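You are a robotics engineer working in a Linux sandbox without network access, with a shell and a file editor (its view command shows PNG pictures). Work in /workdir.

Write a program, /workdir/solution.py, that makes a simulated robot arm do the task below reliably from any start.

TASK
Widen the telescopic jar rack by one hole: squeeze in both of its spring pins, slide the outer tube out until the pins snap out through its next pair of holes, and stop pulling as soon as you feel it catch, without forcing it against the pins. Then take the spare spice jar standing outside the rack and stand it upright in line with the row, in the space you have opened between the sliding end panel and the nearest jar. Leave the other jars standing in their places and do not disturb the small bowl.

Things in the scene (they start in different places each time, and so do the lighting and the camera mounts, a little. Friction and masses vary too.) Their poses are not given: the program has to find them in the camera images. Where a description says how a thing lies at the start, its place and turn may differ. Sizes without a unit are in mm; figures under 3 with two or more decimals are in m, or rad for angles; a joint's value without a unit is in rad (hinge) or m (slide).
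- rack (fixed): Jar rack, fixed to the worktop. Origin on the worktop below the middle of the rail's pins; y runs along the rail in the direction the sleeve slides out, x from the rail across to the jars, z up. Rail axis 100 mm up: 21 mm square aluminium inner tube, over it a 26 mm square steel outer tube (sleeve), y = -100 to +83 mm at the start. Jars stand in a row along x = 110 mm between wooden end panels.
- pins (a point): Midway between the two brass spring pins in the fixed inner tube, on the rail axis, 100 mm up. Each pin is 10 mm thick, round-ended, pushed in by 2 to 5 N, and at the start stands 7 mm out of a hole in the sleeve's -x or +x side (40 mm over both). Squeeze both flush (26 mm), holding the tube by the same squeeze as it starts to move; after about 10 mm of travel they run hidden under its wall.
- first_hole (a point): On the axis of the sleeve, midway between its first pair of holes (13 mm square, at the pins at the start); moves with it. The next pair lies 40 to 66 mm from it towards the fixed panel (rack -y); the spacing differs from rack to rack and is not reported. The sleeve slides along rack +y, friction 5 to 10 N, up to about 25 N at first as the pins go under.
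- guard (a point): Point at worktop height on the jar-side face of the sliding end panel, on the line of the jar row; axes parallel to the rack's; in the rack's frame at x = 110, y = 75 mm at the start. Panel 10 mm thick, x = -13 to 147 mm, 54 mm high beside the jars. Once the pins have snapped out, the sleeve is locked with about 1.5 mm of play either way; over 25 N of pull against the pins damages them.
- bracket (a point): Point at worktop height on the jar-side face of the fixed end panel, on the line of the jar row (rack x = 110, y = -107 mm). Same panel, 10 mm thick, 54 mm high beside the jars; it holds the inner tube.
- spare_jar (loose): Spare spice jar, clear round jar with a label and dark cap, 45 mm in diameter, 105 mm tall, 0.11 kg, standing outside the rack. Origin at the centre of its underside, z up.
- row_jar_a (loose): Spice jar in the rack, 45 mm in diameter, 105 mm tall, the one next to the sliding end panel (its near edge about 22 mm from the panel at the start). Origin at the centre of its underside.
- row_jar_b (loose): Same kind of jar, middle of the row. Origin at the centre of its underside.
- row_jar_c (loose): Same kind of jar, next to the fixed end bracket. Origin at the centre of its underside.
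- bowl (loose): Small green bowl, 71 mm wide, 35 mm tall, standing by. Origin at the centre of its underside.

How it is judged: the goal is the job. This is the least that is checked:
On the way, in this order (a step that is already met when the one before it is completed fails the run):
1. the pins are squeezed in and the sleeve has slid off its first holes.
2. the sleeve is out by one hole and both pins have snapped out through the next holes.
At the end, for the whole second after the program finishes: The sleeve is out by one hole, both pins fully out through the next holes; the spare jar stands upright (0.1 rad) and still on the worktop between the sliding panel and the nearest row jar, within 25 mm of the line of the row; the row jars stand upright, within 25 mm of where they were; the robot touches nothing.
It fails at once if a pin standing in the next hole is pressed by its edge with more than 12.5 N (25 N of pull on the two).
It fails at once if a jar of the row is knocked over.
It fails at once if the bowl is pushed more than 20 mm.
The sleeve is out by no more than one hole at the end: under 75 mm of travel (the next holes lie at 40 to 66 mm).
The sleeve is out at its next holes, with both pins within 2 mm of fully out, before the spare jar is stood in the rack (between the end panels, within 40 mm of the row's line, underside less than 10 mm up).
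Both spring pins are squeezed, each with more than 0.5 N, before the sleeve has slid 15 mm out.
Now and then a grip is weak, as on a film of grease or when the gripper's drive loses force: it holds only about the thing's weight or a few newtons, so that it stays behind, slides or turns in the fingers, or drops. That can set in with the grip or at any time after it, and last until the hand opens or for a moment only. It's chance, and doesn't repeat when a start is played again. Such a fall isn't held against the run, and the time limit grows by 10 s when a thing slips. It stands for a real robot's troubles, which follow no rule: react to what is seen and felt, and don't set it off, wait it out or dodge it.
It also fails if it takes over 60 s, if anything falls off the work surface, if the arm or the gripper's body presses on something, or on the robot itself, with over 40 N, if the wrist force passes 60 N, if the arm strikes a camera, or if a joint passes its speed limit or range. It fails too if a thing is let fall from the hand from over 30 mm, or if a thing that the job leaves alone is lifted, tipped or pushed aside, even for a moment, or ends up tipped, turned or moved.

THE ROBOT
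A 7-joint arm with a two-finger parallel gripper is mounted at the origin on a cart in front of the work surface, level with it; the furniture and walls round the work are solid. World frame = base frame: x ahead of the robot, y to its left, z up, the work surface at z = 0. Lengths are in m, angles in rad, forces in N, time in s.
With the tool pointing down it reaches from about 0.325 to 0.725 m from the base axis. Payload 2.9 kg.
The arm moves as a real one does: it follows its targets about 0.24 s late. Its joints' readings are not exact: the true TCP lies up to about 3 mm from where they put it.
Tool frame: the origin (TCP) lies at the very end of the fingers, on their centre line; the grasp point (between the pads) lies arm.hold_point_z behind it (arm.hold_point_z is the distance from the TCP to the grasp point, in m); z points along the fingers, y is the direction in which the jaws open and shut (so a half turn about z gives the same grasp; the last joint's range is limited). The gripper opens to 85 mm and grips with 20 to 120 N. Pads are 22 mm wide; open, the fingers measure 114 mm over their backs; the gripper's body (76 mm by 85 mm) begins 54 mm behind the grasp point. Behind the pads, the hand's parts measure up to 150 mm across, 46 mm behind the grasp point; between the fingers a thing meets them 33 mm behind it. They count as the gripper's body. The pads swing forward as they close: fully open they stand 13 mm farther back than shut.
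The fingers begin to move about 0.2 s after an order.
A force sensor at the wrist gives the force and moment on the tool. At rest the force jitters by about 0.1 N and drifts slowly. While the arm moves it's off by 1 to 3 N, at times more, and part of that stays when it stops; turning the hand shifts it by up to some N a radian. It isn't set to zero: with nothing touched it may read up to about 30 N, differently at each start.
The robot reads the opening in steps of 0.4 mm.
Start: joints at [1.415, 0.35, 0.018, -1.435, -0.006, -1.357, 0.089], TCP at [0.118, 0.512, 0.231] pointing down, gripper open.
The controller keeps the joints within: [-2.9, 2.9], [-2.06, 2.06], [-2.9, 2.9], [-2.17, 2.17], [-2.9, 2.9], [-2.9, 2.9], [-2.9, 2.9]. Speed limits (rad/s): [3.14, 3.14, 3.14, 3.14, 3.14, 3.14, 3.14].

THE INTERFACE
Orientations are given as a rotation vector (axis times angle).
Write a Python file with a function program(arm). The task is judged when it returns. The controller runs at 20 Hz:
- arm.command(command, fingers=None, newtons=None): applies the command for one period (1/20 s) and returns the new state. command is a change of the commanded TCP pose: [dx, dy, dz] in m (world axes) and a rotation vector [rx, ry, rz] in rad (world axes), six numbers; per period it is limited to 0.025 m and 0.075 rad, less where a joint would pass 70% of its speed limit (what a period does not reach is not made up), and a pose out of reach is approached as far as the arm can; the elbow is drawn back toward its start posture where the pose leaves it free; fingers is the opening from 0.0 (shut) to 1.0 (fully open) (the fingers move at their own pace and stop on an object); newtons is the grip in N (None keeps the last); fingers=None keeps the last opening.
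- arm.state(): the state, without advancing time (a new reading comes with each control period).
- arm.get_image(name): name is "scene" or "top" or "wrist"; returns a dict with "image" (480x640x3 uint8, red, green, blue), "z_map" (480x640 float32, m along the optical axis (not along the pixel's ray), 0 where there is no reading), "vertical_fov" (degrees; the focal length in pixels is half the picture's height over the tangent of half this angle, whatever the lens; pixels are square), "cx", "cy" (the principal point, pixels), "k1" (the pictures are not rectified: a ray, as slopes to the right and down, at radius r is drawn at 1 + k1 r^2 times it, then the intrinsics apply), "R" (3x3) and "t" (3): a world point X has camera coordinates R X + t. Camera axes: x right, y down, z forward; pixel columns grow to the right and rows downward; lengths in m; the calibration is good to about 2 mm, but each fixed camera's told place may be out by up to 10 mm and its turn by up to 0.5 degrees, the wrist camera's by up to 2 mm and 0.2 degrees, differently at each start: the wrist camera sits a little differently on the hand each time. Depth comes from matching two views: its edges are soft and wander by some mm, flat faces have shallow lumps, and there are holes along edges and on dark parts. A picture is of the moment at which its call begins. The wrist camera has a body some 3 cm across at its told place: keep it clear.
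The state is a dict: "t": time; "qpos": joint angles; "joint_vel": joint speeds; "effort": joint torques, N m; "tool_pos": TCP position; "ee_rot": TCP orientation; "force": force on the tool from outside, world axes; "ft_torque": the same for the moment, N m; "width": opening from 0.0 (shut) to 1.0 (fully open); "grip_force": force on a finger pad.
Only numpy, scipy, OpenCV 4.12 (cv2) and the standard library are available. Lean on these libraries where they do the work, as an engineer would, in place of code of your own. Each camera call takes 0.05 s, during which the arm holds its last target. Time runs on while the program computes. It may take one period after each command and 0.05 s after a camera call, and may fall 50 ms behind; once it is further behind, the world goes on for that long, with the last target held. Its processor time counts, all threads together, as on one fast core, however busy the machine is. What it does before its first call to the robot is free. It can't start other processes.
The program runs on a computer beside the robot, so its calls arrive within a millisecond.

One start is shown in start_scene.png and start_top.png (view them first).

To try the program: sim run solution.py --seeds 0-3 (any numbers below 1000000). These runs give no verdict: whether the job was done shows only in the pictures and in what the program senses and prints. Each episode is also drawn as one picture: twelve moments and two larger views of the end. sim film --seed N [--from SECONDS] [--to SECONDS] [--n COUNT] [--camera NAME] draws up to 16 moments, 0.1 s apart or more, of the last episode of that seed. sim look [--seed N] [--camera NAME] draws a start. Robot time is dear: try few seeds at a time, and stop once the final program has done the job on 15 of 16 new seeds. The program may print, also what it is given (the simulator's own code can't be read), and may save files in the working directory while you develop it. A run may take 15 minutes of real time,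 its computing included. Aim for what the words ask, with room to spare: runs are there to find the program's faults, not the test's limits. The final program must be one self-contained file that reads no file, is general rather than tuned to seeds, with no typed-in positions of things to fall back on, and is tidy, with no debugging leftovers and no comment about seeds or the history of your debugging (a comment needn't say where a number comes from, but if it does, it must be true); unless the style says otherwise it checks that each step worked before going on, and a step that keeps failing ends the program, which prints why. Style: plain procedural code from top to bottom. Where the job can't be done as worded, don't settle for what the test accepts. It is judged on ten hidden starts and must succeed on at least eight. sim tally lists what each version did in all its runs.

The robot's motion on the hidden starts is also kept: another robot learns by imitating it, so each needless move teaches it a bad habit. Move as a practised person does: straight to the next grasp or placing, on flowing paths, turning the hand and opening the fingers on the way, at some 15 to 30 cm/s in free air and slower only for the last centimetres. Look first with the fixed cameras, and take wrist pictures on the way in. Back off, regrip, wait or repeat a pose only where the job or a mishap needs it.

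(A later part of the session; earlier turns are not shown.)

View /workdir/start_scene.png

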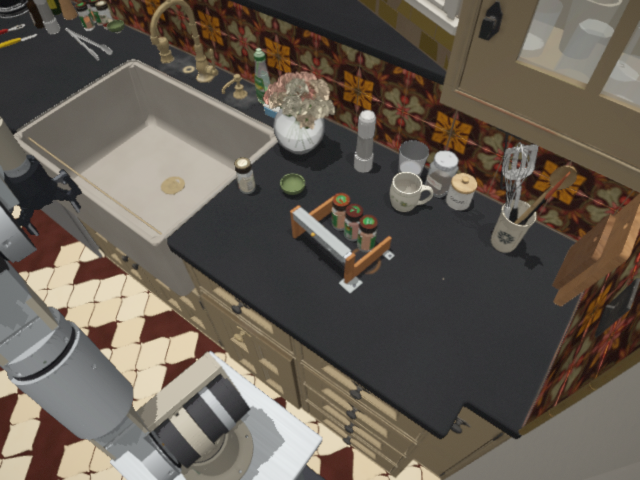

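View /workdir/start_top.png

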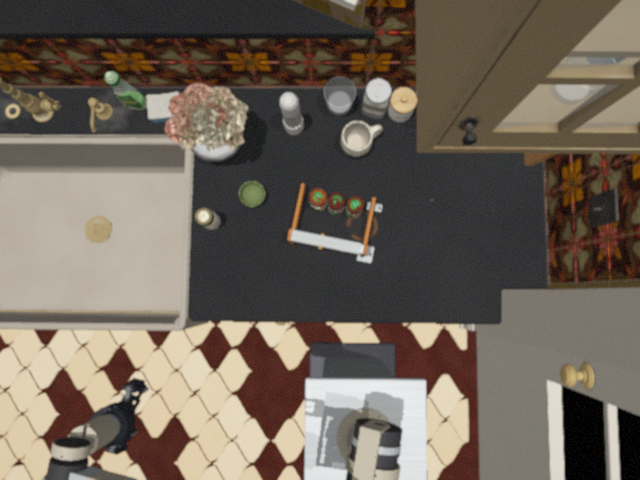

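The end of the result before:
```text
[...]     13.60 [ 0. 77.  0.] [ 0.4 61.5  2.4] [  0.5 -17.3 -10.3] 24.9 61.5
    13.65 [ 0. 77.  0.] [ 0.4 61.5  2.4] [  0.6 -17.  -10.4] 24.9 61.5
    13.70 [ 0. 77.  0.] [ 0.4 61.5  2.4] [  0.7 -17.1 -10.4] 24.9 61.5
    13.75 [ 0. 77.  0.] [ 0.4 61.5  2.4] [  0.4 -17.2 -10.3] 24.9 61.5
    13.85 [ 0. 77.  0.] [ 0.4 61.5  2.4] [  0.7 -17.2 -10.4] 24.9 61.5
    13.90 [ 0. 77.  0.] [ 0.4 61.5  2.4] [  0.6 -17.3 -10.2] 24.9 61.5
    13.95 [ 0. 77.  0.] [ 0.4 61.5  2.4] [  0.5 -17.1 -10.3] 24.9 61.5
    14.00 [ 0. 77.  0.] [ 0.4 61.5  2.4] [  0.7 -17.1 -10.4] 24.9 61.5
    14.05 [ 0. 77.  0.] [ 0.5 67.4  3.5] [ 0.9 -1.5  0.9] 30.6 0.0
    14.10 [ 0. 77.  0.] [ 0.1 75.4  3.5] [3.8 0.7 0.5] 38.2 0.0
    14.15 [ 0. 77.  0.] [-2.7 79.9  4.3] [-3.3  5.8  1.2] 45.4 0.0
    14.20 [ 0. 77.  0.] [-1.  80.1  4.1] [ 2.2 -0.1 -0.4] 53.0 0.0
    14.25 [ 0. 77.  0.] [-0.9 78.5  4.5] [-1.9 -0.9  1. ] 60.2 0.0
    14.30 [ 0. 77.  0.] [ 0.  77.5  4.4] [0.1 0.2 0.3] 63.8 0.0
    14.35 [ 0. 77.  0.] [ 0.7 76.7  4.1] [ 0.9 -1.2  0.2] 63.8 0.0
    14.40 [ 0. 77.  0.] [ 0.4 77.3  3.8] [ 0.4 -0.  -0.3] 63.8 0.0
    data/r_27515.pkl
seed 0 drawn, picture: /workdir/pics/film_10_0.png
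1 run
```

```bash
cd /workdir; cat > solution.py <<'E'
"""Widen the telescopic jar rack by one hole and stand the spare jar in the new space.

Lengths are in m, forces in N. A frame is a pair (origin, axes) with the axes as columns.
"""
import cv2
import numpy as np
from scipy import ndimage
from scipy.spatial import cKDTree
from scipy.spatial.transform import Rotation

UP = np.array([0.0, 0.0, 1.0])
TRIES = 4

# The rack, in its own frame, and the jars.
RAIL_Z = 0.100
RAIL_TOP = 0.113
RAIL_WIDTH = 0.026
RAIL_ENDS = (-0.117, 0.085)      # outer faces of the two panels at the start
PIN_TIP = 0.020
PANEL_Y = 0.075
PANEL_X = (-0.013, 0.147)
PANEL_TOP = 0.054
ROW_X = 0.110
ROW_END = 0.053                  # near edge of the last jar of the row, roughly
HOLE_SPACING = (0.040, 0.066)
JAR_RADIUS = 0.0225
JAR_HEIGHT = 0.105

# The arm and hand.
PERIOD = 0.05
REACH = (0.34, 0.725)
FULL_OPENING = 0.085
CAMERA_IN_HAND = np.array([0.085, -0.005, -0.143])
BLEND = np.hanning(13)[1:-1] / np.hanning(13).sum()
FAST, BRISK, SLOW, CREEP = 0.28, 0.18, 0.10, 0.03
TURN_SPEED = 1.0
HOVER_Z = 0.185                  # TCP heights: end of a traverse, wrist picture, lined up
LOOK_Z = 0.143
ALIGNED_Z = 0.122
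RAIL_GRASP_Z = 0.083
JAR_GRASP_Z = 0.065
RAIL_OPENING, JAR_OPENING = 0.064, 0.072
RAIL_GRIP, JAR_GRIP = 70.0, 40.0
PULL_SPEED = 0.024
BREAKAWAY_PULL = 32.0            # most pull allowed while the pins go under the sleeve
SLIDING_PULL = 17.0              # most pull allowed after that
CATCH_PULL = 3.5                 # pull above the sliding friction that tells of the catch


# ---------------------------------------------------------------- geometry

def to_world(frame, point):
    return frame[0] + np.asarray(point) @ frame[1].T


def to_frame(frame, point):
    return (np.asarray(point) - frame[0]) @ frame[1]


def level_axes(along):
    """Axes with z up and y in the given horizontal direction."""
    y = np.r_[along[:2], 0.0] / np.linalg.norm(along[:2])
    return np.column_stack([np.cross(y, UP), y, UP])


def hand_down(frame, tilt=0.0):
    """Jaws along the frame's x, camera on its +y side, hand leaning towards +y by tilt."""
    x, y, _ = frame[1].T
    return Rotation.from_rotvec(-tilt * x) * Rotation.from_matrix(np.column_stack([y, x, -UP]))


def box_distance(frame, points, x_span, y_span):
    """Horizontal distance of points from a rectangle given in the frame."""
    flat = to_frame(frame, points)[..., :2]
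    low, high = np.transpose([x_span, y_span])
    return np.linalg.norm(flat - np.clip(flat, low, high), axis=-1)


def rack_distance(rack, points):
    """Horizontal distance of points from the rack at its widest."""
    return box_distance(rack, points, PANEL_X, (RAIL_ENDS[0], RAIL_ENDS[1] + HOLE_SPACING[1]))


# ---------------------------------------------------------------- finding things roughly

def focal_length(pic):
    return pic["z_map"].shape[0] / 2 / np.tan(np.radians(pic["vertical_fov"]) / 2)


def worktop_points(pic, stride=1):
    """World points on and just above the worktop near the arm, levelled on the worktop."""
    rows, cols = stride * np.array(np.nonzero(pic["z_map"][::stride, ::stride]))
    drawn = np.column_stack([cols - pic["cx"], rows - pic["cy"]]) / focal_length(pic)
    radius2, scale = (drawn ** 2).sum(1), 1.0
    for _ in range(4):
        scale = 1 / (1 + pic["k1"] * radius2 * scale ** 2)
    rays = np.column_stack([drawn * scale[:, None], np.ones(len(drawn))])
    points = (rays * pic["z_map"][rows, cols, None] - pic["t"]) @ pic["R"]
    out = np.hypot(points[:, 0], points[:, 1])
    points = points[(out > 0.25) & (out < 0.85) & (points[:, 2] > -0.03) & (points[:, 2] < 0.15)]
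    flat = points[points[:, 2] < 0.03][::5]
    if len(flat) < 100:
        return points
    terms = np.column_stack([flat[:, :2], np.ones(len(flat))])
    plane = np.array([0.0, 0.0, np.median(flat[:, 2])])
    for _ in range(3):
        near = np.abs(terms @ plane - flat[:, 2]) < 0.006
        plane = np.linalg.lstsq(terms[near], flat[near, 2], rcond=None)[0]
    points[:, 2] -= points[:, :2] @ plane[:2] + plane[2]
    return points


def find_lumps(points, above):
    """Separate things that rise above a height: (frame, length, width, top) of each."""
    points = points[points[:, 2] > above]
    if len(points) == 0:
        return []
    cells = tuple(((points[:, :2] - points[:, :2].min(0)) / 0.005).astype(int).T)
    grid = np.zeros(np.max(cells, axis=1) + 1, bool)
    grid[cells] = True
    labels = ndimage.label(grid, np.ones((3, 3)))[0][cells]
    lumps = []
    for label in np.flatnonzero(np.bincount(labels) >= 80):
        lump = points[labels == label]
        along = np.linalg.eigh(np.cov(lump[:, :2].T))[1][:, 1]
        axes = level_axes(along if along[1] > 0 else -along)
        low, high = np.percentile(lump @ axes, [1, 99], axis=0)
        frame = (axes @ ((low + high) / 2 * [1, 1, 0]), axes)
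        lumps.append((frame, high[1] - low[1], high[0] - low[0], np.percentile(lump[:, 2], 90)))
    return lumps


def find_rack(points):
    """The rack's frame: a long bar at rail height with a row of jars beside it. None if unseen."""
    tall = points[points[:, 2] > 0.08]
    for (middle, axes), length, width, top in find_lumps(points, 0.08):
        if 0.17 < length < 0.23 and width < 0.05 and abs(top - RAIL_TOP) < 0.012:
            for along in (axes[:, 1], -axes[:, 1]):
                rack = (middle - np.mean(RAIL_ENDS) * along, level_axes(along))
                row = box_distance(rack, tall, (ROW_X, ROW_X), (RAIL_ENDS[0], ROW_END))
                if np.sum(row < JAR_RADIUS) > 120:
                    return rack
    return None


def find_spare(points, rack, travel):
    """(frame, whether it stands) of the jar that is not one of the row. None if unseen."""
    panel = (PANEL_Y + travel, RAIL_ENDS[1] + travel)
    points = points[points[:, 2] > 0.03]
    points = points[(box_distance(rack, points, PANEL_X, (RAIL_ENDS[0], ROW_END)) > 0.012)
                    & (box_distance(rack, points, (0, 0), (0, panel[1])) > 0.028)]
    for frame, length, width, top in find_lumps(points, 0.08):
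        if (0.025 < width and length < 0.062 and abs(top - JAR_HEIGHT) < 0.01
                and np.linalg.norm(frame[0]) < REACH[1]):
            return frame, True
    points = points[box_distance(rack, points, PANEL_X, panel) > 0.012]
    for frame, length, width, top in find_lumps(points, 0.036):
        if (0.07 < length < 0.125 and width < 0.055 and abs(top - 2 * JAR_RADIUS) < 0.01
                and np.linalg.norm(frame[0]) < REACH[1]):
            return frame, False
    return None


def other_things(points, jar):
    """Points of everything on the worktop but the spare jar."""
    frame, stands = jar
    half = 0.0 if stands else JAR_HEIGHT / 2 - 0.01
    apart = box_distance(frame, points, (0, 0), (-half, half)) > JAR_RADIUS + 0.018
    return points[apart & (points[:, 2] > 0.015)]


def free_spots(points, rack, jar, room):
    """Places on the worktop with the given room around a jar, the nearest to the jar first."""
    steps = np.arange(-0.2, 0.201, 0.01)
    offsets = np.array([(x, y, 0.0) for x in steps for y in steps])
    spots = jar[0][0] + offsets[np.argsort(np.linalg.norm(offsets, axis=1))]
    out = np.linalg.norm(spots, axis=1)
    nearest = cKDTree(other_things(points, jar)[:, :2]).query(spots[:, :2])[0]
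    spots = spots[(np.minimum(nearest, rack_distance(rack, spots)) > JAR_RADIUS + room)
                  & (out > REACH[0] + 0.08) & (out < REACH[1] - 0.06)]
    surface = cKDTree(points[::3, :2])
    for side in 0.05 * np.array([(1, 0), (-1, 0), (0, 1), (0, -1)]):
        spots = spots[surface.query(spots[:, :2] + side)[0] < 0.02]
    return spots


# ---------------------------------------------------------------- measuring from the wrist

def plan_view(pic, frame, x_span, y_span, z, cell=0.0005):
    """Resample a picture on a level plane of the frame.

    Returns each cell's x and y, its HSV colour and how far above the plane the thing seen is.
    """
    x, y = np.meshgrid(np.arange(*x_span, cell), np.arange(*y_span, cell))
    seen = to_world(frame, np.dstack([x, y, np.full_like(x, z)])) @ pic["R"].T + pic["t"]
    slope = seen[..., :2] / seen[..., 2:]
    slope *= 1 + pic["k1"] * np.minimum(slope[..., :1] ** 2 + slope[..., 1:] ** 2, 3.0)
    pixels = np.float32(slope * focal_length(pic) + [pic["cx"], pic["cy"]])
    hsv = cv2.cvtColor(cv2.remap(pic["image"], pixels, None, cv2.INTER_LINEAR), cv2.COLOR_RGB2HSV)
    depth = cv2.remap(pic["z_map"], pixels, None, cv2.INTER_NEAREST)
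    eye = to_frame(frame, -pic["R"].T @ pic["t"])
    return x, y, hsv, np.where(depth > 0, (eye[2] - z) * (1 - depth / seen[..., 2]), np.nan)


def largest_patch(mask):
    labels, count = ndimage.label(mask)
    return labels == 1 + np.argmax(np.bincount(labels.ravel())[1:]) if count else mask


def measure_panel(pic, rack):
    """Rack y at which the sleeve's top meets the sliding wooden panel. None if unseen."""
    _, y, hsv, _ = plan_view(pic, rack, (-0.006, 0.006), (0.04, 0.18), RAIL_TOP)
    wood = largest_patch(((hsv[..., 1] > 80) & (hsv[..., 2] > 70)).mean(1) > 0.5)
    return y[wood, 0].min() if wood.sum() >= 6 else None


def measure_pins(pic, rack):
    """Rack y of the two brass pins. None unless both are seen standing right out."""
    x, y, hsv, _ = plan_view(pic, rack, (-0.024, 0.024), (-0.012, 0.012), RAIL_Z)
    brass = cv2.inRange(hsv, (16, 80, 60), (35, 255, 255)) > 0
    places = []
    for side in (-1, 1):
        pin = largest_patch(brass & (side * x > 0.011))
        if pin.sum() < 30 or np.abs(x[pin]).max() < PIN_TIP - 0.0022:
            return None
        places.append(y[pin].mean())
    return np.mean(places)


def measure_rack(pic, rack):
    """The rack's exact frame, from the sleeve's top face, its panel and the pins. None if unseen."""
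    cell = 0.0007
    x, y, hsv, relief = plan_view(pic, rack, (-0.05, 0.05), (-0.07, 0.10), RAIL_TOP, cell)
    level = largest_patch(np.abs(relief) < 0.008)
    if level.sum() < 1500:
        return None
    near = cv2.dilate(np.uint8(level), np.ones((13, 13), np.uint8)) > 0
    bright = hsv[..., 2] > 0.42 * np.percentile(hsv[level, 2], 80)
    steel = largest_patch(near & bright & (hsv[..., 1] < 80))
    whole = np.abs(steel.sum(1) * cell - RAIL_WIDTH) < 0.002
    if whole.sum() * cell < 0.04:
        return None
    spine = np.column_stack([(x * steel).sum(1)[whole] / steel.sum(1)[whole], y[whole, 0]])
    dx, dy, x0, y0 = cv2.fitLine(np.float32(spine), cv2.DIST_L1, 0, 1e-5, 1e-4).ravel()
    origin = to_world(rack, [x0 - y0 * dx / dy, 0.0, np.median(relief[level])])
    axes = level_axes(rack[1] @ [dx / dy, 1.0, 0.0])
    panel = measure_panel(pic, (origin, axes))
    if panel is None:
        return None
    origin = origin + (panel - PANEL_Y) * axes[:, 1]
    pins = measure_pins(pic, (origin, axes))
    return origin + (pins or 0.0) * axes[:, 1], axes


def measure_jar(pic, foot, window=0.055):
    """Exact foot of a jar standing near the given foot, from its cap's top. None if unseen."""
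    cell = 0.001
    span = (-window, window)
    x, y, _, relief = plan_view(pic, (foot, np.eye(3)), span, span, JAR_HEIGHT, cell)
    level = ndimage.binary_fill_holes(ndimage.binary_closing(np.abs(relief) < 0.007, iterations=2))
    inside = ndimage.distance_transform_edt(level) * cell
    if not 0.014 < inside.max() < 0.028:
        return None
    core = np.unravel_index(np.argmax(inside), inside.shape)
    cap = level & (np.hypot(x - x[core], y - y[core]) < JAR_RADIUS + 0.003)
    top = foot + [x[cap].mean(), y[cap].mean(), JAR_HEIGHT]
    to_eye = -pic["R"].T @ pic["t"] - top
    return top + to_eye * np.nanmedian(relief[cap]) / to_eye[2] - JAR_HEIGHT * UP


def measure_hang(pic, state):
    """How far the held jar's foot hangs below the TCP. None if its cap is unseen."""
    span = (-0.018, 0.018)
    expected = JAR_HEIGHT - JAR_GRASP_Z
    for z in np.arange(expected, 0.0, -0.008):
        relief = plan_view(pic, (state["tool_pos"], np.eye(3)), span, span, z, 0.002)[3]
        cap = np.abs(relief) < 0.006
        if cap.mean() > 0.4:
            return JAR_HEIGHT - z - np.median(relief[cap])
    return None


# ---------------------------------------------------------------- moving
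# The hand record holds the pose last sent and a trail of set points. What is sent is the
# weighted mean of the trail, so that each move flows into the next without a stop.

def send(arm, hand, pos, rot):
    """Send one period's command towards a pose, with the hand's present finger order."""
    shift = pos - hand["pos"]
    shift *= 0.024 / max(np.linalg.norm(shift), 0.024)
    turn = (rot * hand["rot"].inv()).as_rotvec()
    hand.update(pos=hand["pos"] + shift, rot=rot)
    return arm.command(np.r_[shift, turn], hand["opening"] / FULL_OPENING, hand["grip"])


def rest_at(hand, pos):
    """Drop what is left of the path and make pos the set point."""
    hand["trail"] = [(pos, hand["rot"])] * len(BLEND)


def advance(arm, hand, pos, rot):
    hand["trail"] = hand["trail"][1:] + [(pos, rot)]
    places, turns = zip(*hand["trail"])
    return send(arm, hand, BLEND @ np.array(places), Rotation.concatenate(turns).mean(BLEND))


def move(arm, hand, goal, speed, rot=None, until=None):
    """Run the set point straight to a goal. Returns True if until(state) cut the move short."""
    start, start_rot = hand["trail"][-1]
    turn = np.zeros(3) if rot is None else (rot * start_rot.inv()).as_rotvec()
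    seconds = max(np.linalg.norm(goal - start) / speed, np.linalg.norm(turn) / TURN_SPEED)
    for share in np.linspace(0, 1, max(1, round(seconds / PERIOD)) + 1)[1:]:
        pos = start + share * (goal - start)
        pos[:2] *= max(1.0, REACH[0] / np.linalg.norm(pos[:2]))
        state = advance(arm, hand, pos, Rotation.from_rotvec(share * turn) * start_rot)
        if until and until(state):
            return True
    return False


def run_out(arm, hand, seconds=len(BLEND) * PERIOD, until=None):
    """Keep the set point while the path runs out. Returns True if until(state) ended the wait."""
    for _ in range(round(seconds / PERIOD)):
        state = advance(arm, hand, *hand["trail"][-1])
        if until and until(state):
            return True
    return False


def relax(arm, hand):
    """Bring the target back to where the hand is, so that the arm stops pushing."""
    here = arm.state()["tool_pos"]
    rest_at(hand, here)
    send(arm, hand, here, hand["rot"])


def at_height(point, z):
    return np.r_[point[:2], z]


def opening(state):
    return state["width"] * FULL_OPENING


def jar_lost(state):
    return opening(state) < 0.03


def close_on(arm, hand, goal, rot, size, newtons):
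    """Line up, come down around a thing and grip it. Returns True if it is held at its size."""
    free = arm.state()["force"]

    def bumped(state):
        return np.linalg.norm(state["force"] - free) > 12.0

    lined_up = at_height(goal, min(ALIGNED_Z, hand["trail"][-1][0][2]))
    if (move(arm, hand, lined_up, SLOW, rot, bumped) or move(arm, hand, goal, SLOW, rot, bumped)
            or run_out(arm, hand, until=bumped)):
        relax(arm, hand)
        return False
    hand.update(opening=0.0, grip=newtons)
    run_out(arm, hand, 0.25)
    hand["free_force"] = arm.state()["force"]
    run_out(arm, hand, 0.7, lambda state: state["grip_force"] > 0.6 * newtons)
    state = arm.state()
    return (-0.007 < opening(state) - size < 0.002
            and np.linalg.norm((state["tool_pos"] - goal)[:2]) < 0.007)


def let_go(arm, hand, width):
    """Open the fingers, and return as soon as they are off what they held."""
    clear = min(opening(arm.state()) + 0.005, width - 0.002)
    hand["opening"] = width
    if not run_out(arm, hand, 1.5, lambda state: opening(state) > clear):
        raise RuntimeError("the fingers do not open")


def back_off(arm, hand, width):
    """After a mishap: open, rise clear, come to rest and take the arm's own pose as the target."""
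    let_go(arm, hand, width)
    move(arm, hand, at_height(hand["trail"][-1][0], max(HOVER_Z, hand["pos"][2])), BRISK)
    run_out(arm, hand)
    run_out(arm, hand, 1.0, lambda state: np.abs(state["joint_vel"]).max() < 0.02)
    state = arm.state()
    if np.linalg.norm(state["tool_pos"] - hand["pos"]) > 0.007:
        hand.update(pos=state["tool_pos"], rot=Rotation.from_rotvec(state["ee_rot"]))
        rest_at(hand, hand["pos"])


def swoop_and_look(arm, hand, place, rot):
    """Fly over a place and start down on it; returns the wrist picture taken on the way."""
    move(arm, hand, at_height(place, HOVER_Z), FAST, rot)
    move(arm, hand, at_height(place, LOOK_Z), SLOW)
    return arm.get_image("wrist")


# ---------------------------------------------------------------- the sleeve

def approach_rack(arm, hand, rough):
    """Come in over the pins. Returns the rack's exact frame and the rack y of the row's end."""
    hand["opening"] = RAIL_OPENING
    for _ in range(TRIES):
        pic = swoop_and_look(arm, hand, rough[0], hand_down(rough))
        rack = measure_rack(pic, rough)
        if rack is None:
            continue
        last_jar = measure_jar(pic, to_world(rack, [ROW_X, ROW_END - JAR_RADIUS, 0.0]), 0.035)
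        if last_jar is not None:
            return rack, to_frame(rack, last_jar)[1] + JAR_RADIUS
    raise RuntimeError("the wrist camera cannot make out the rack")


def sleeve_travel(pic, rack):
    panel = measure_panel(pic, rack)
    if panel is None:
        raise RuntimeError("the sliding panel is out of sight")
    return panel - PANEL_Y


def pull_sleeve(arm, hand, rack, travel):
    """Pull the gripped sleeve on from its present travel until it catches, sticks or slips.

    Returns True if it caught where the next holes can be.
    """
    state = arm.state()
    grip_y = to_frame(rack, state["tool_pos"])[1] - travel
    sent = looked = state["t"]
    travels, drags = [travel] * 3, []
    while travel < HOLE_SPACING[1] + 0.006:
        force = (state["force"] - hand["free_force"]) @ rack[1]
        pull = -force[1]
        travel = to_frame(rack, state["tool_pos"])[1] - grip_y
        travels.append(travel)
        stalled = travel - travels[-3] < 0.0005
        if travel > 0.014 and not stalled:
            drags.append(pull)
        friction = np.median(drags) if len(drags) > 5 else 10.0
        if travel > HOLE_SPACING[0] - 0.004:
            if pull > SLIDING_PULL or (stalled and pull > friction + CATCH_PULL):
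                return True
        elif pull > (SLIDING_PULL if travel > 0.014 and stalled else BREAKAWAY_PULL):
            return False
        if np.linalg.norm(hand["pos"] - state["tool_pos"]) > 0.05:
            return False

        if state["t"] - looked > 0.3:
            looked = state["t"]
            if abs(sleeve_travel(arm.get_image("wrist"), rack) - travel) > 0.004:
                return False

        # The arm is springy: take up its give quickly, and yield to forces across the rail.
        taking_up = travel - travels[0] < 0.001 and travel < 0.014 and pull < 10.0
        speed = PULL_SPEED * (2 if taking_up else 1)
        now = arm.state()["t"]
        shift = np.array([0.0006 * force[0], speed, 0.0006 * force[2]])
        shift *= np.clip(now - sent, PERIOD, 2 * PERIOD)
        sent = now
        state = send(arm, hand, hand["pos"] + rack[1] @ shift, hand["rot"])
    return False


def widen_rack(arm, hand, rack, next_place):
    """Slide the sleeve out by one hole and set off for the next place. Returns the travel."""
    travel = 0.0
    for _ in range(TRIES):
        # The pads cover the pins for as long as they show, and keep off the next holes.
        grasp = to_world(rack, [0.0, max(0.0, travel - 0.010) - 0.001, RAIL_GRASP_Z])
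        if not close_on(arm, hand, grasp, hand_down(rack), RAIL_WIDTH, RAIL_GRIP):
            print("The fingers did not close flush on the sleeve.")
            let_go(arm, hand, RAIL_OPENING)
            run_out(arm, hand, 0.2)
            continue
        caught = pull_sleeve(arm, hand, rack, sleeve_travel(arm.get_image("wrist"), rack))
        relax(arm, hand)
        run_out(arm, hand, 0.15)
        let_go(arm, hand, RAIL_OPENING)
        travel = sleeve_travel(arm.get_image("wrist"), rack)
        if travel < HOLE_SPACING[0] - 0.004 or not (caught or travel > HOLE_SPACING[1]):
            print(f"The sleeve slipped or stuck after {travel * 1000:.0f} mm.")
            continue

        def risen(state):
            return state["tool_pos"][2] > ALIGNED_Z

        move(arm, hand, at_height(hand["pos"], 0.165), BRISK)
        if not move(arm, hand, at_height(next_place, HOVER_Z), FAST, until=risen):
            run_out(arm, hand, until=risen)
        if measure_pins(arm.get_image("wrist"), rack) is not None:
            return travel
        if measure_pins(swoop_and_look(arm, hand, rack[0], hand_down(rack)), rack) is not None:
            return travel
        print(f"The pins are not out after {travel * 1000:.0f} mm.")
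    raise RuntimeError("the sleeve does not lock in its next holes")


# ---------------------------------------------------------------- the spare jar

def set_down(arm, hand, goal):
    """Lower the held jar until the worktop carries it, expected with the TCP at goal.

    Returns True if it landed there.
    """
    heights, loads = [], []

    def stopped(state):
        heights.append(state["tool_pos"][2])
        loads.append(state["force"][2])
        load = loads[-1] - np.median(loads)
        resting = len(heights) > 3 and heights[-3] - heights[-1] < 0.0004
        low = heights[-1] < goal[2] + 0.04
        return jar_lost(state) or load > 8.0 or (low and resting and load > 2.0)

    felt = (move(arm, hand, goal + 0.012 * UP, 0.14, until=stopped)
            or move(arm, hand, goal - 0.016 * UP, CREEP, until=stopped)
            or run_out(arm, hand, 1.0, stopped))
    relax(arm, hand)
    state = arm.state()
    return felt and not jar_lost(state) and state["tool_pos"][2] < goal[2] + 0.04


def carry_lift(rack, travel, start, end):
    """How high a jar must go between two places, with room for it to sag in the fingers."""
    way = np.linspace(start, end, 60)
    rail = box_distance(rack, way, (-PIN_TIP, PIN_TIP), (RAIL_ENDS[0], RAIL_ENDS[1] + travel))
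    row = box_distance(rack, way, (ROW_X, ROW_X), (RAIL_ENDS[0], ROW_END - JAR_RADIUS))
    if rail.min() < JAR_RADIUS + 0.008 or row.min() < min(row[-1] - 0.003, 0.06):
        return RAIL_TOP + 0.035
    return PANEL_TOP + 0.04


def move_jar(arm, hand, rack, place, spot, lift):
    """Take the jar standing near place and stand it on spot. Returns True if it is seen there."""
    hand["opening"] = JAR_OPENING
    rot = hand_down(rack)
    foot = measure_jar(swoop_and_look(arm, hand, place, rot), place)
    if foot is None or not close_on(arm, hand, foot + JAR_GRASP_Z * UP, rot, 2 * JAR_RADIUS, JAR_GRIP):
        return False
    held = arm.state()["tool_pos"]
    goal = spot + rack[1] @ ((held - foot) @ rack[1] * [0, 1, 1])
    if (move(arm, hand, hand["pos"] + lift * UP, BRISK, until=jar_lost)
            or move(arm, hand, goal + lift * UP, FAST, until=jar_lost)):
        rest_at(hand, hand["pos"])
        return False
    state = arm.state()
    hang = measure_hang(arm.get_image("wrist"), state)
    if hang is not None:
        goal[2] = spot[2] + hang
    if not set_down(arm, hand, goal):
        if jar_lost(arm.state()):
            return False
        print("The jar did not reach the worktop; taking it back.")
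        move(arm, hand, goal + lift * UP, BRISK)
        move(arm, hand, at_height(held, goal[2] + lift), FAST)
        set_down(arm, hand, at_height(held, goal[2]))
        return False
    let_go(arm, hand, JAR_OPENING)
    move(arm, hand, at_height(hand["pos"], LOOK_Z + 0.01), BRISK)
    run_out(arm, hand, 1.0, lambda state: state["tool_pos"][2] > JAR_HEIGHT)
    stood = measure_jar(arm.get_image("wrist"), spot, 0.04)
    return stood is not None and np.linalg.norm(stood - spot) < 0.018


def hand_fits(things, pos, rot):
    """Whether the open hand and its camera keep off the given points at a pose."""
    local = rot.inv().apply(things - pos)
    x, y, behind = np.abs(local[:, 0]), np.abs(local[:, 1]), -local[:, 2]
    fingers = (x < 0.02) & (y < 0.065) & (behind > -0.005)
    body = (x < 0.048) & (y < 0.08) & (behind > 0.055)
    camera = np.linalg.norm(local - CAMERA_IN_HAND, axis=1) < 0.04
    return np.sum(fingers | body | camera) < 3


def right_jar(arm, hand, rack, travel, points, rough):
    """Grip the fallen jar with the hand leaning over its cap, and stand it on a free spot."""
    hand["opening"] = FULL_OPENING
    move(arm, hand, at_height(rough[0], HOVER_Z), FAST, hand_down(rough))
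    run_out(arm, hand)
    pic = arm.get_image("wrist")
    jar = find_spare(worktop_points(pic, 2), rack, travel)
    if jar is None or jar[1]:
        return
    frame = jar[0]
    _, y, hsv, relief = plan_view(pic, frame, (-0.008, 0.008), (-0.08, 0.08), 0.043, 0.001)
    dark = hsv[..., 2] < 0.4 * np.median(hsv[np.abs(y) < 0.02, 2])
    cap = dark & ~(relief < -0.015) & (np.abs(y) < 0.06)
    if cap.sum() < 30:
        return
    cap_side = np.sign(np.median(y[cap]))

    things = other_things(points, (rough, False))
    spots = free_spots(points, rack, (rough, False), 0.04)
    from_middle = 0.02
    for lean in np.radians([45, 30]):
        rot = hand_down(frame, cap_side * lean)
        grasp = (to_world(frame, [0.0, cap_side * from_middle, JAR_RADIUS + 0.005])
                 + rot.apply(arm.hold_point_z * UP))
        if all(hand_fits(things, grasp + z * UP, rot) for z in (0.0, 0.03, 0.06)):
            break
    else:
        raise RuntimeError("the jar has fallen where the hand cannot get at it")
    upright = hand_down(rack, cap_side * (lean - np.pi / 2))
    foot = to_world(frame, [0.0, -cap_side * JAR_HEIGHT / 2, JAR_RADIUS])
    goals = spots + (upright * rot.inv()).apply(grasp - foot)
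    goal = next((goal for goal in goals[::5] if hand_fits(things, goal, upright)), None)
    if goal is None:
        raise RuntimeError("there is no room to stand the fallen jar up")

    move(arm, hand, at_height(grasp, LOOK_Z), BRISK, rot)
    if not close_on(arm, hand, grasp, rot, 2 * JAR_RADIUS, RAIL_GRIP):
        return
    if (move(arm, hand, at_height(grasp, LOOK_Z), BRISK, until=jar_lost)
            or move(arm, hand, at_height(goal, HOVER_Z), BRISK, upright, jar_lost)):
        return
    set_down(arm, hand, goal)


def search_jar(arm, hand, rack, travel):
    """Find the jar again after a mishap, once it has stopped rolling."""
    before = None
    for _ in range(12):
        for camera, stride in (("wrist", 2), ("top", 1), ("scene", 1)):
            jar = find_spare(worktop_points(arm.get_image(camera), stride), rack, travel)
            if jar:
                break
        if jar and (jar[1] or (before and np.linalg.norm(jar[0][0] - before[0][0]) < 0.003)):
            return jar
        before = jar
        run_out(arm, hand, 0.4)
    raise RuntimeError("the spare jar is not to be seen at rest within reach")


def deliver_jar(arm, hand, rack, travel, scenery, place, spot, lift=None):
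    """Bring the jar standing near place to spot, picking it up again if it gets away."""
    jar = ((place, rack[1]), True)
    for _ in range(TRIES + 1):
        frame, stands = jar
        if not stands:
            right_jar(arm, hand, rack, travel, scenery, frame)
        elif move_jar(arm, hand, rack, frame[0], spot, lift or carry_lift(rack, travel, frame[0], spot)):
            return
        else:
            print("The jar did not get to its place; looking for it.")
        lift = None
        back_off(arm, hand, JAR_OPENING)
        jar = search_jar(arm, hand, rack, travel)
        if jar[1] and np.linalg.norm((jar[0][0] - spot)[:2]) < 0.012:
            return
    raise RuntimeError("the spare jar keeps getting away")


# ---------------------------------------------------------------- the job

def survey(arm):
    """Find the rack and the standing spare jar with a fixed camera."""
    for camera in ("top", "scene") * 2:
        points = worktop_points(arm.get_image(camera))
        rack = find_rack(points)
        jar = rack and find_spare(points, rack, 0.0)
        if jar and jar[1]:
            return points, rack, jar
    raise RuntimeError("the fixed cameras do not show the rack and the spare jar")


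def do_job(arm, hand):
    points, rough, jar = survey(arm)
    place = jar[0][0]
    scenery = points.copy()
    scenery[np.linalg.norm((points - place)[:, :2], axis=1) < JAR_RADIUS + 0.018, 2] = 0.0

    if rack_distance(rough, place) < JAR_RADIUS + 0.003:
        print("The spare jar stands in the sliding panel's way; setting it aside.")
        spots = free_spots(points, rough, jar, 0.018)
        if len(spots) == 0:
            raise RuntimeError("there is no room to set the spare jar aside")
        deliver_jar(arm, hand, rough, 0.0, scenery, place, spots[0], lift=0.025)
        place = spots[0]

    rack, row_end = approach_rack(arm, hand, rough)
    place = at_height(place, rack[0][2])
    travel = widen_rack(arm, hand, rack, place)
    print(f"The sleeve is locked {travel * 1000:.0f} mm out.")

    sliding = box_distance(rough, scenery, PANEL_X, (PANEL_Y, RAIL_ENDS[1])) < 0.01
    scenery = np.vstack([scenery, scenery[sliding] + travel * rack[1][:, 1]])
    slot = to_world(rack, [ROW_X, (row_end + PANEL_Y + travel) / 2, 0.0])
    deliver_jar(arm, hand, rack, travel, scenery, place, slot)
    print("The spare jar stands in the rack.")


def program(arm):
    cv2.setNumThreads(1)
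    state = arm.state()
    hand = {"pos": state["tool_pos"], "rot": Rotation.from_rotvec(state["ee_rot"]),
            "opening": RAIL_OPENING, "grip": RAIL_GRIP}
    rest_at(hand, hand["pos"])
    try:
        do_job(arm, hand)
    except RuntimeError as reason:
        print(f"Stopped: {reason}.")
    run_out(arm, hand, 0.3)
E
cat > t1.py <<'E'
from solution import *
import pickle,time
for i in range(8):
    d=pickle.load(open(f'data/s{i}.pkl','rb'))
    for c in('top','scene'):
        t=time.time();P=worktop_points(d[c]);r=find_rack(P);j=r and find_spare(P,r,0)
        print(i,c,r and (r[0].round(3),round(np.degrees(np.arctan2(r[1][1,0],r[1][0,0])),1)),j and (j[0][0].round(3),j[1],rack_distance(r,j[0][0]).round(3)),round(time.time()-t,3))
        if i==4 and j: t=time.time();print(to_frame(r,free_spots(P,r,j,.018)[:2]),time.time()-t)
L,I=pickle.load(open('data/r_27515.pkl','rb'))
r=find_rack(worktop_points(I[0][2]));t=time.time();R=measure_rack(I[1][2],r);print(R,time.time()-t)
print(to_frame(R,measure_jar(I[1][2],to_world(R,[.11,.03,0]),.035)),time.time()-t)
for n,s,p in I[1:]:
    if n=='wrist': print(measure_panel(p,R),measure_pins(p,R))
E
python3 t1.py
cat > an.py <<'E'
import sys,pickle
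from solution import *
L,I=pickle.load(open(sys.argv[1],'rb'));a,b,st=map(float,sys.argv[2:5])
r=find_rack(worktop_points(I[0][2]));R=next(x for x in (measure_rack(p,r) for n,s,p in I if n=='wrist' and np.linalg.norm((s['tool_pos']-r[0])[:2])<.05) if x)
c=I[0][1]['tool_pos'].copy()
for i,(d,f,n,s) in enumerate(L):
    c+=d[:3]
    if a<=s['t']<=b and i%int(st)==0: print('%.2f'%s['t'],(to_frame(R,c)*1e3).round(1),(to_frame(R,s['tool_pos'])*1e3).round(1),((s['force']-I[0][1]['force'])@R[1]).round(1),round(f*85),round(s['width']*85,1),round(s['grip_force']))
T=[p['image'][...,::-1] for k,(n,s,p) in enumerate(I) if n=='wrist' and not .2<s['width']<.36][:12]
while len(T)%3:T.append(T[0]*0)
cv2.imwrite('z.png',np.vstack([np.hstack(T[i:i+3]) for i in range(0,len(T),3)]))
E
```

```text
0 top (array([0.447, 0.062, 0.   ]), np.float64(-11.0)) (array([0.505, 0.359, 0.   ]), True, np.float64(0.152)) 0.045
0 scene (array([0.441, 0.059, 0.   ]), np.float64(-11.7)) (array([0.501, 0.363, 0.   ]), True, np.float64(0.158)) 0.034
1 top (array([0.483, 0.146, 0.   ]), np.float64(10.5)) (array([0.36 , 0.436, 0.   ]), True, np.float64(0.166)) 0.034
1 scene (array([0.498, 0.138, 0.   ]), np.float64(10.2)) (array([0.376, 0.424, 0.   ]), True, np.float64(0.161)) 0.032
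2 top (array([ 0.486, -0.053,  0.   ]), np.float64(-9.0)) (array([0.393, 0.228, 0.   ]), True, np.float64(0.166)) 0.031
2 scene (array([ 0.484, -0.04 ,  0.   ]), np.float64(-9.7)) (array([0.386, 0.238, 0.   ]), True, np.float64(0.168)) 0.03
3 top (array([0.473, 0.059, 0.   ]), np.float64(0.6)) (array([0.523, 0.307, 0.   ]), True, np.float64(0.096)) 0.032
3 scene (array([0.479, 0.072, 0.   ]), np.float64(2.0)) (array([0.53 , 0.322, 0.   ]), True, np.float64(0.098)) 0.036
4 top (array([0.421, 0.099, 0.   ]), np.float64(-10.3)) (array([0.47 , 0.241, 0.   ]), True, np.float64(0.0)) 0.034
[[-0.01555834  0.19259091  0.        ]
 [-0.00750626  0.20421692  0.        ]] 0.014514446258544922
4 scene (array([0.425, 0.096, 0.   ]), np.float64(-9.7)) (array([0.47, 0.24, 0.  ]), True, np.float64(0.0)) 0.037
[[-0.02835172  0.19252862  0.        ]
 [-0.03821     0.19085103  0.        ]] 0.014801025390625
5 top (array([ 0.478, -0.042,  0.   ]), np.float64(-4.9)) (array([0.548, 0.226, 0.   ]), True, np.float64(0.122)) 0.031
5 scene (array([ 0.484, -0.042,  0.   ]), np.float64(-4.2)) (array([0.546, 0.226, 0.   ]), True, np.float64(0.121)) 0.031
6 top (array([ 0.419, -0.048,  0.   ]), np.float64(-3.0)) (array([0.337, 0.337, 0.   ]), True, np.float64(0.246)) 0.031
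6 scene (array([ 0.426, -0.042,  0.   ]), np.float64(-2.1)) (array([0.341, 0.348, 0.   ]), True, np.float64(0.251)) 0.032
7 top (array([0.503, 0.075, 0.   ]), np.float64(-7.8)) (array([0.526, 0.341, 0.   ]), True, np.float64(0.116)) 0.031
7 scene (array([0.502, 0.073, 0.   ]), np.float64(-6.7)) (array([0.525, 0.352, 0.   ]), True, np.float64(0.129)) 0.033
(array([0.44055549, 0.06130941, 0.00159199]), array([[ 0.98228195,  0.18740911,  0.        ],
       [-0.18740911,  0.98228195,  0.        ],
       [ 0.        ,  0.        ,  1.        ]])) 0.008244037628173828
[ 0.10915578  0.03128769 -0.00097904] 0.009743690490722656
0.07650000000000004 -2.0714491500997635e-05
0.07650000000000004 -0.0001368220439926836
0.07650000000000004 None
0.1390000000000001 None
0.1390000000000001 None
0.1390000000000001 -0.0006597041847041744
```

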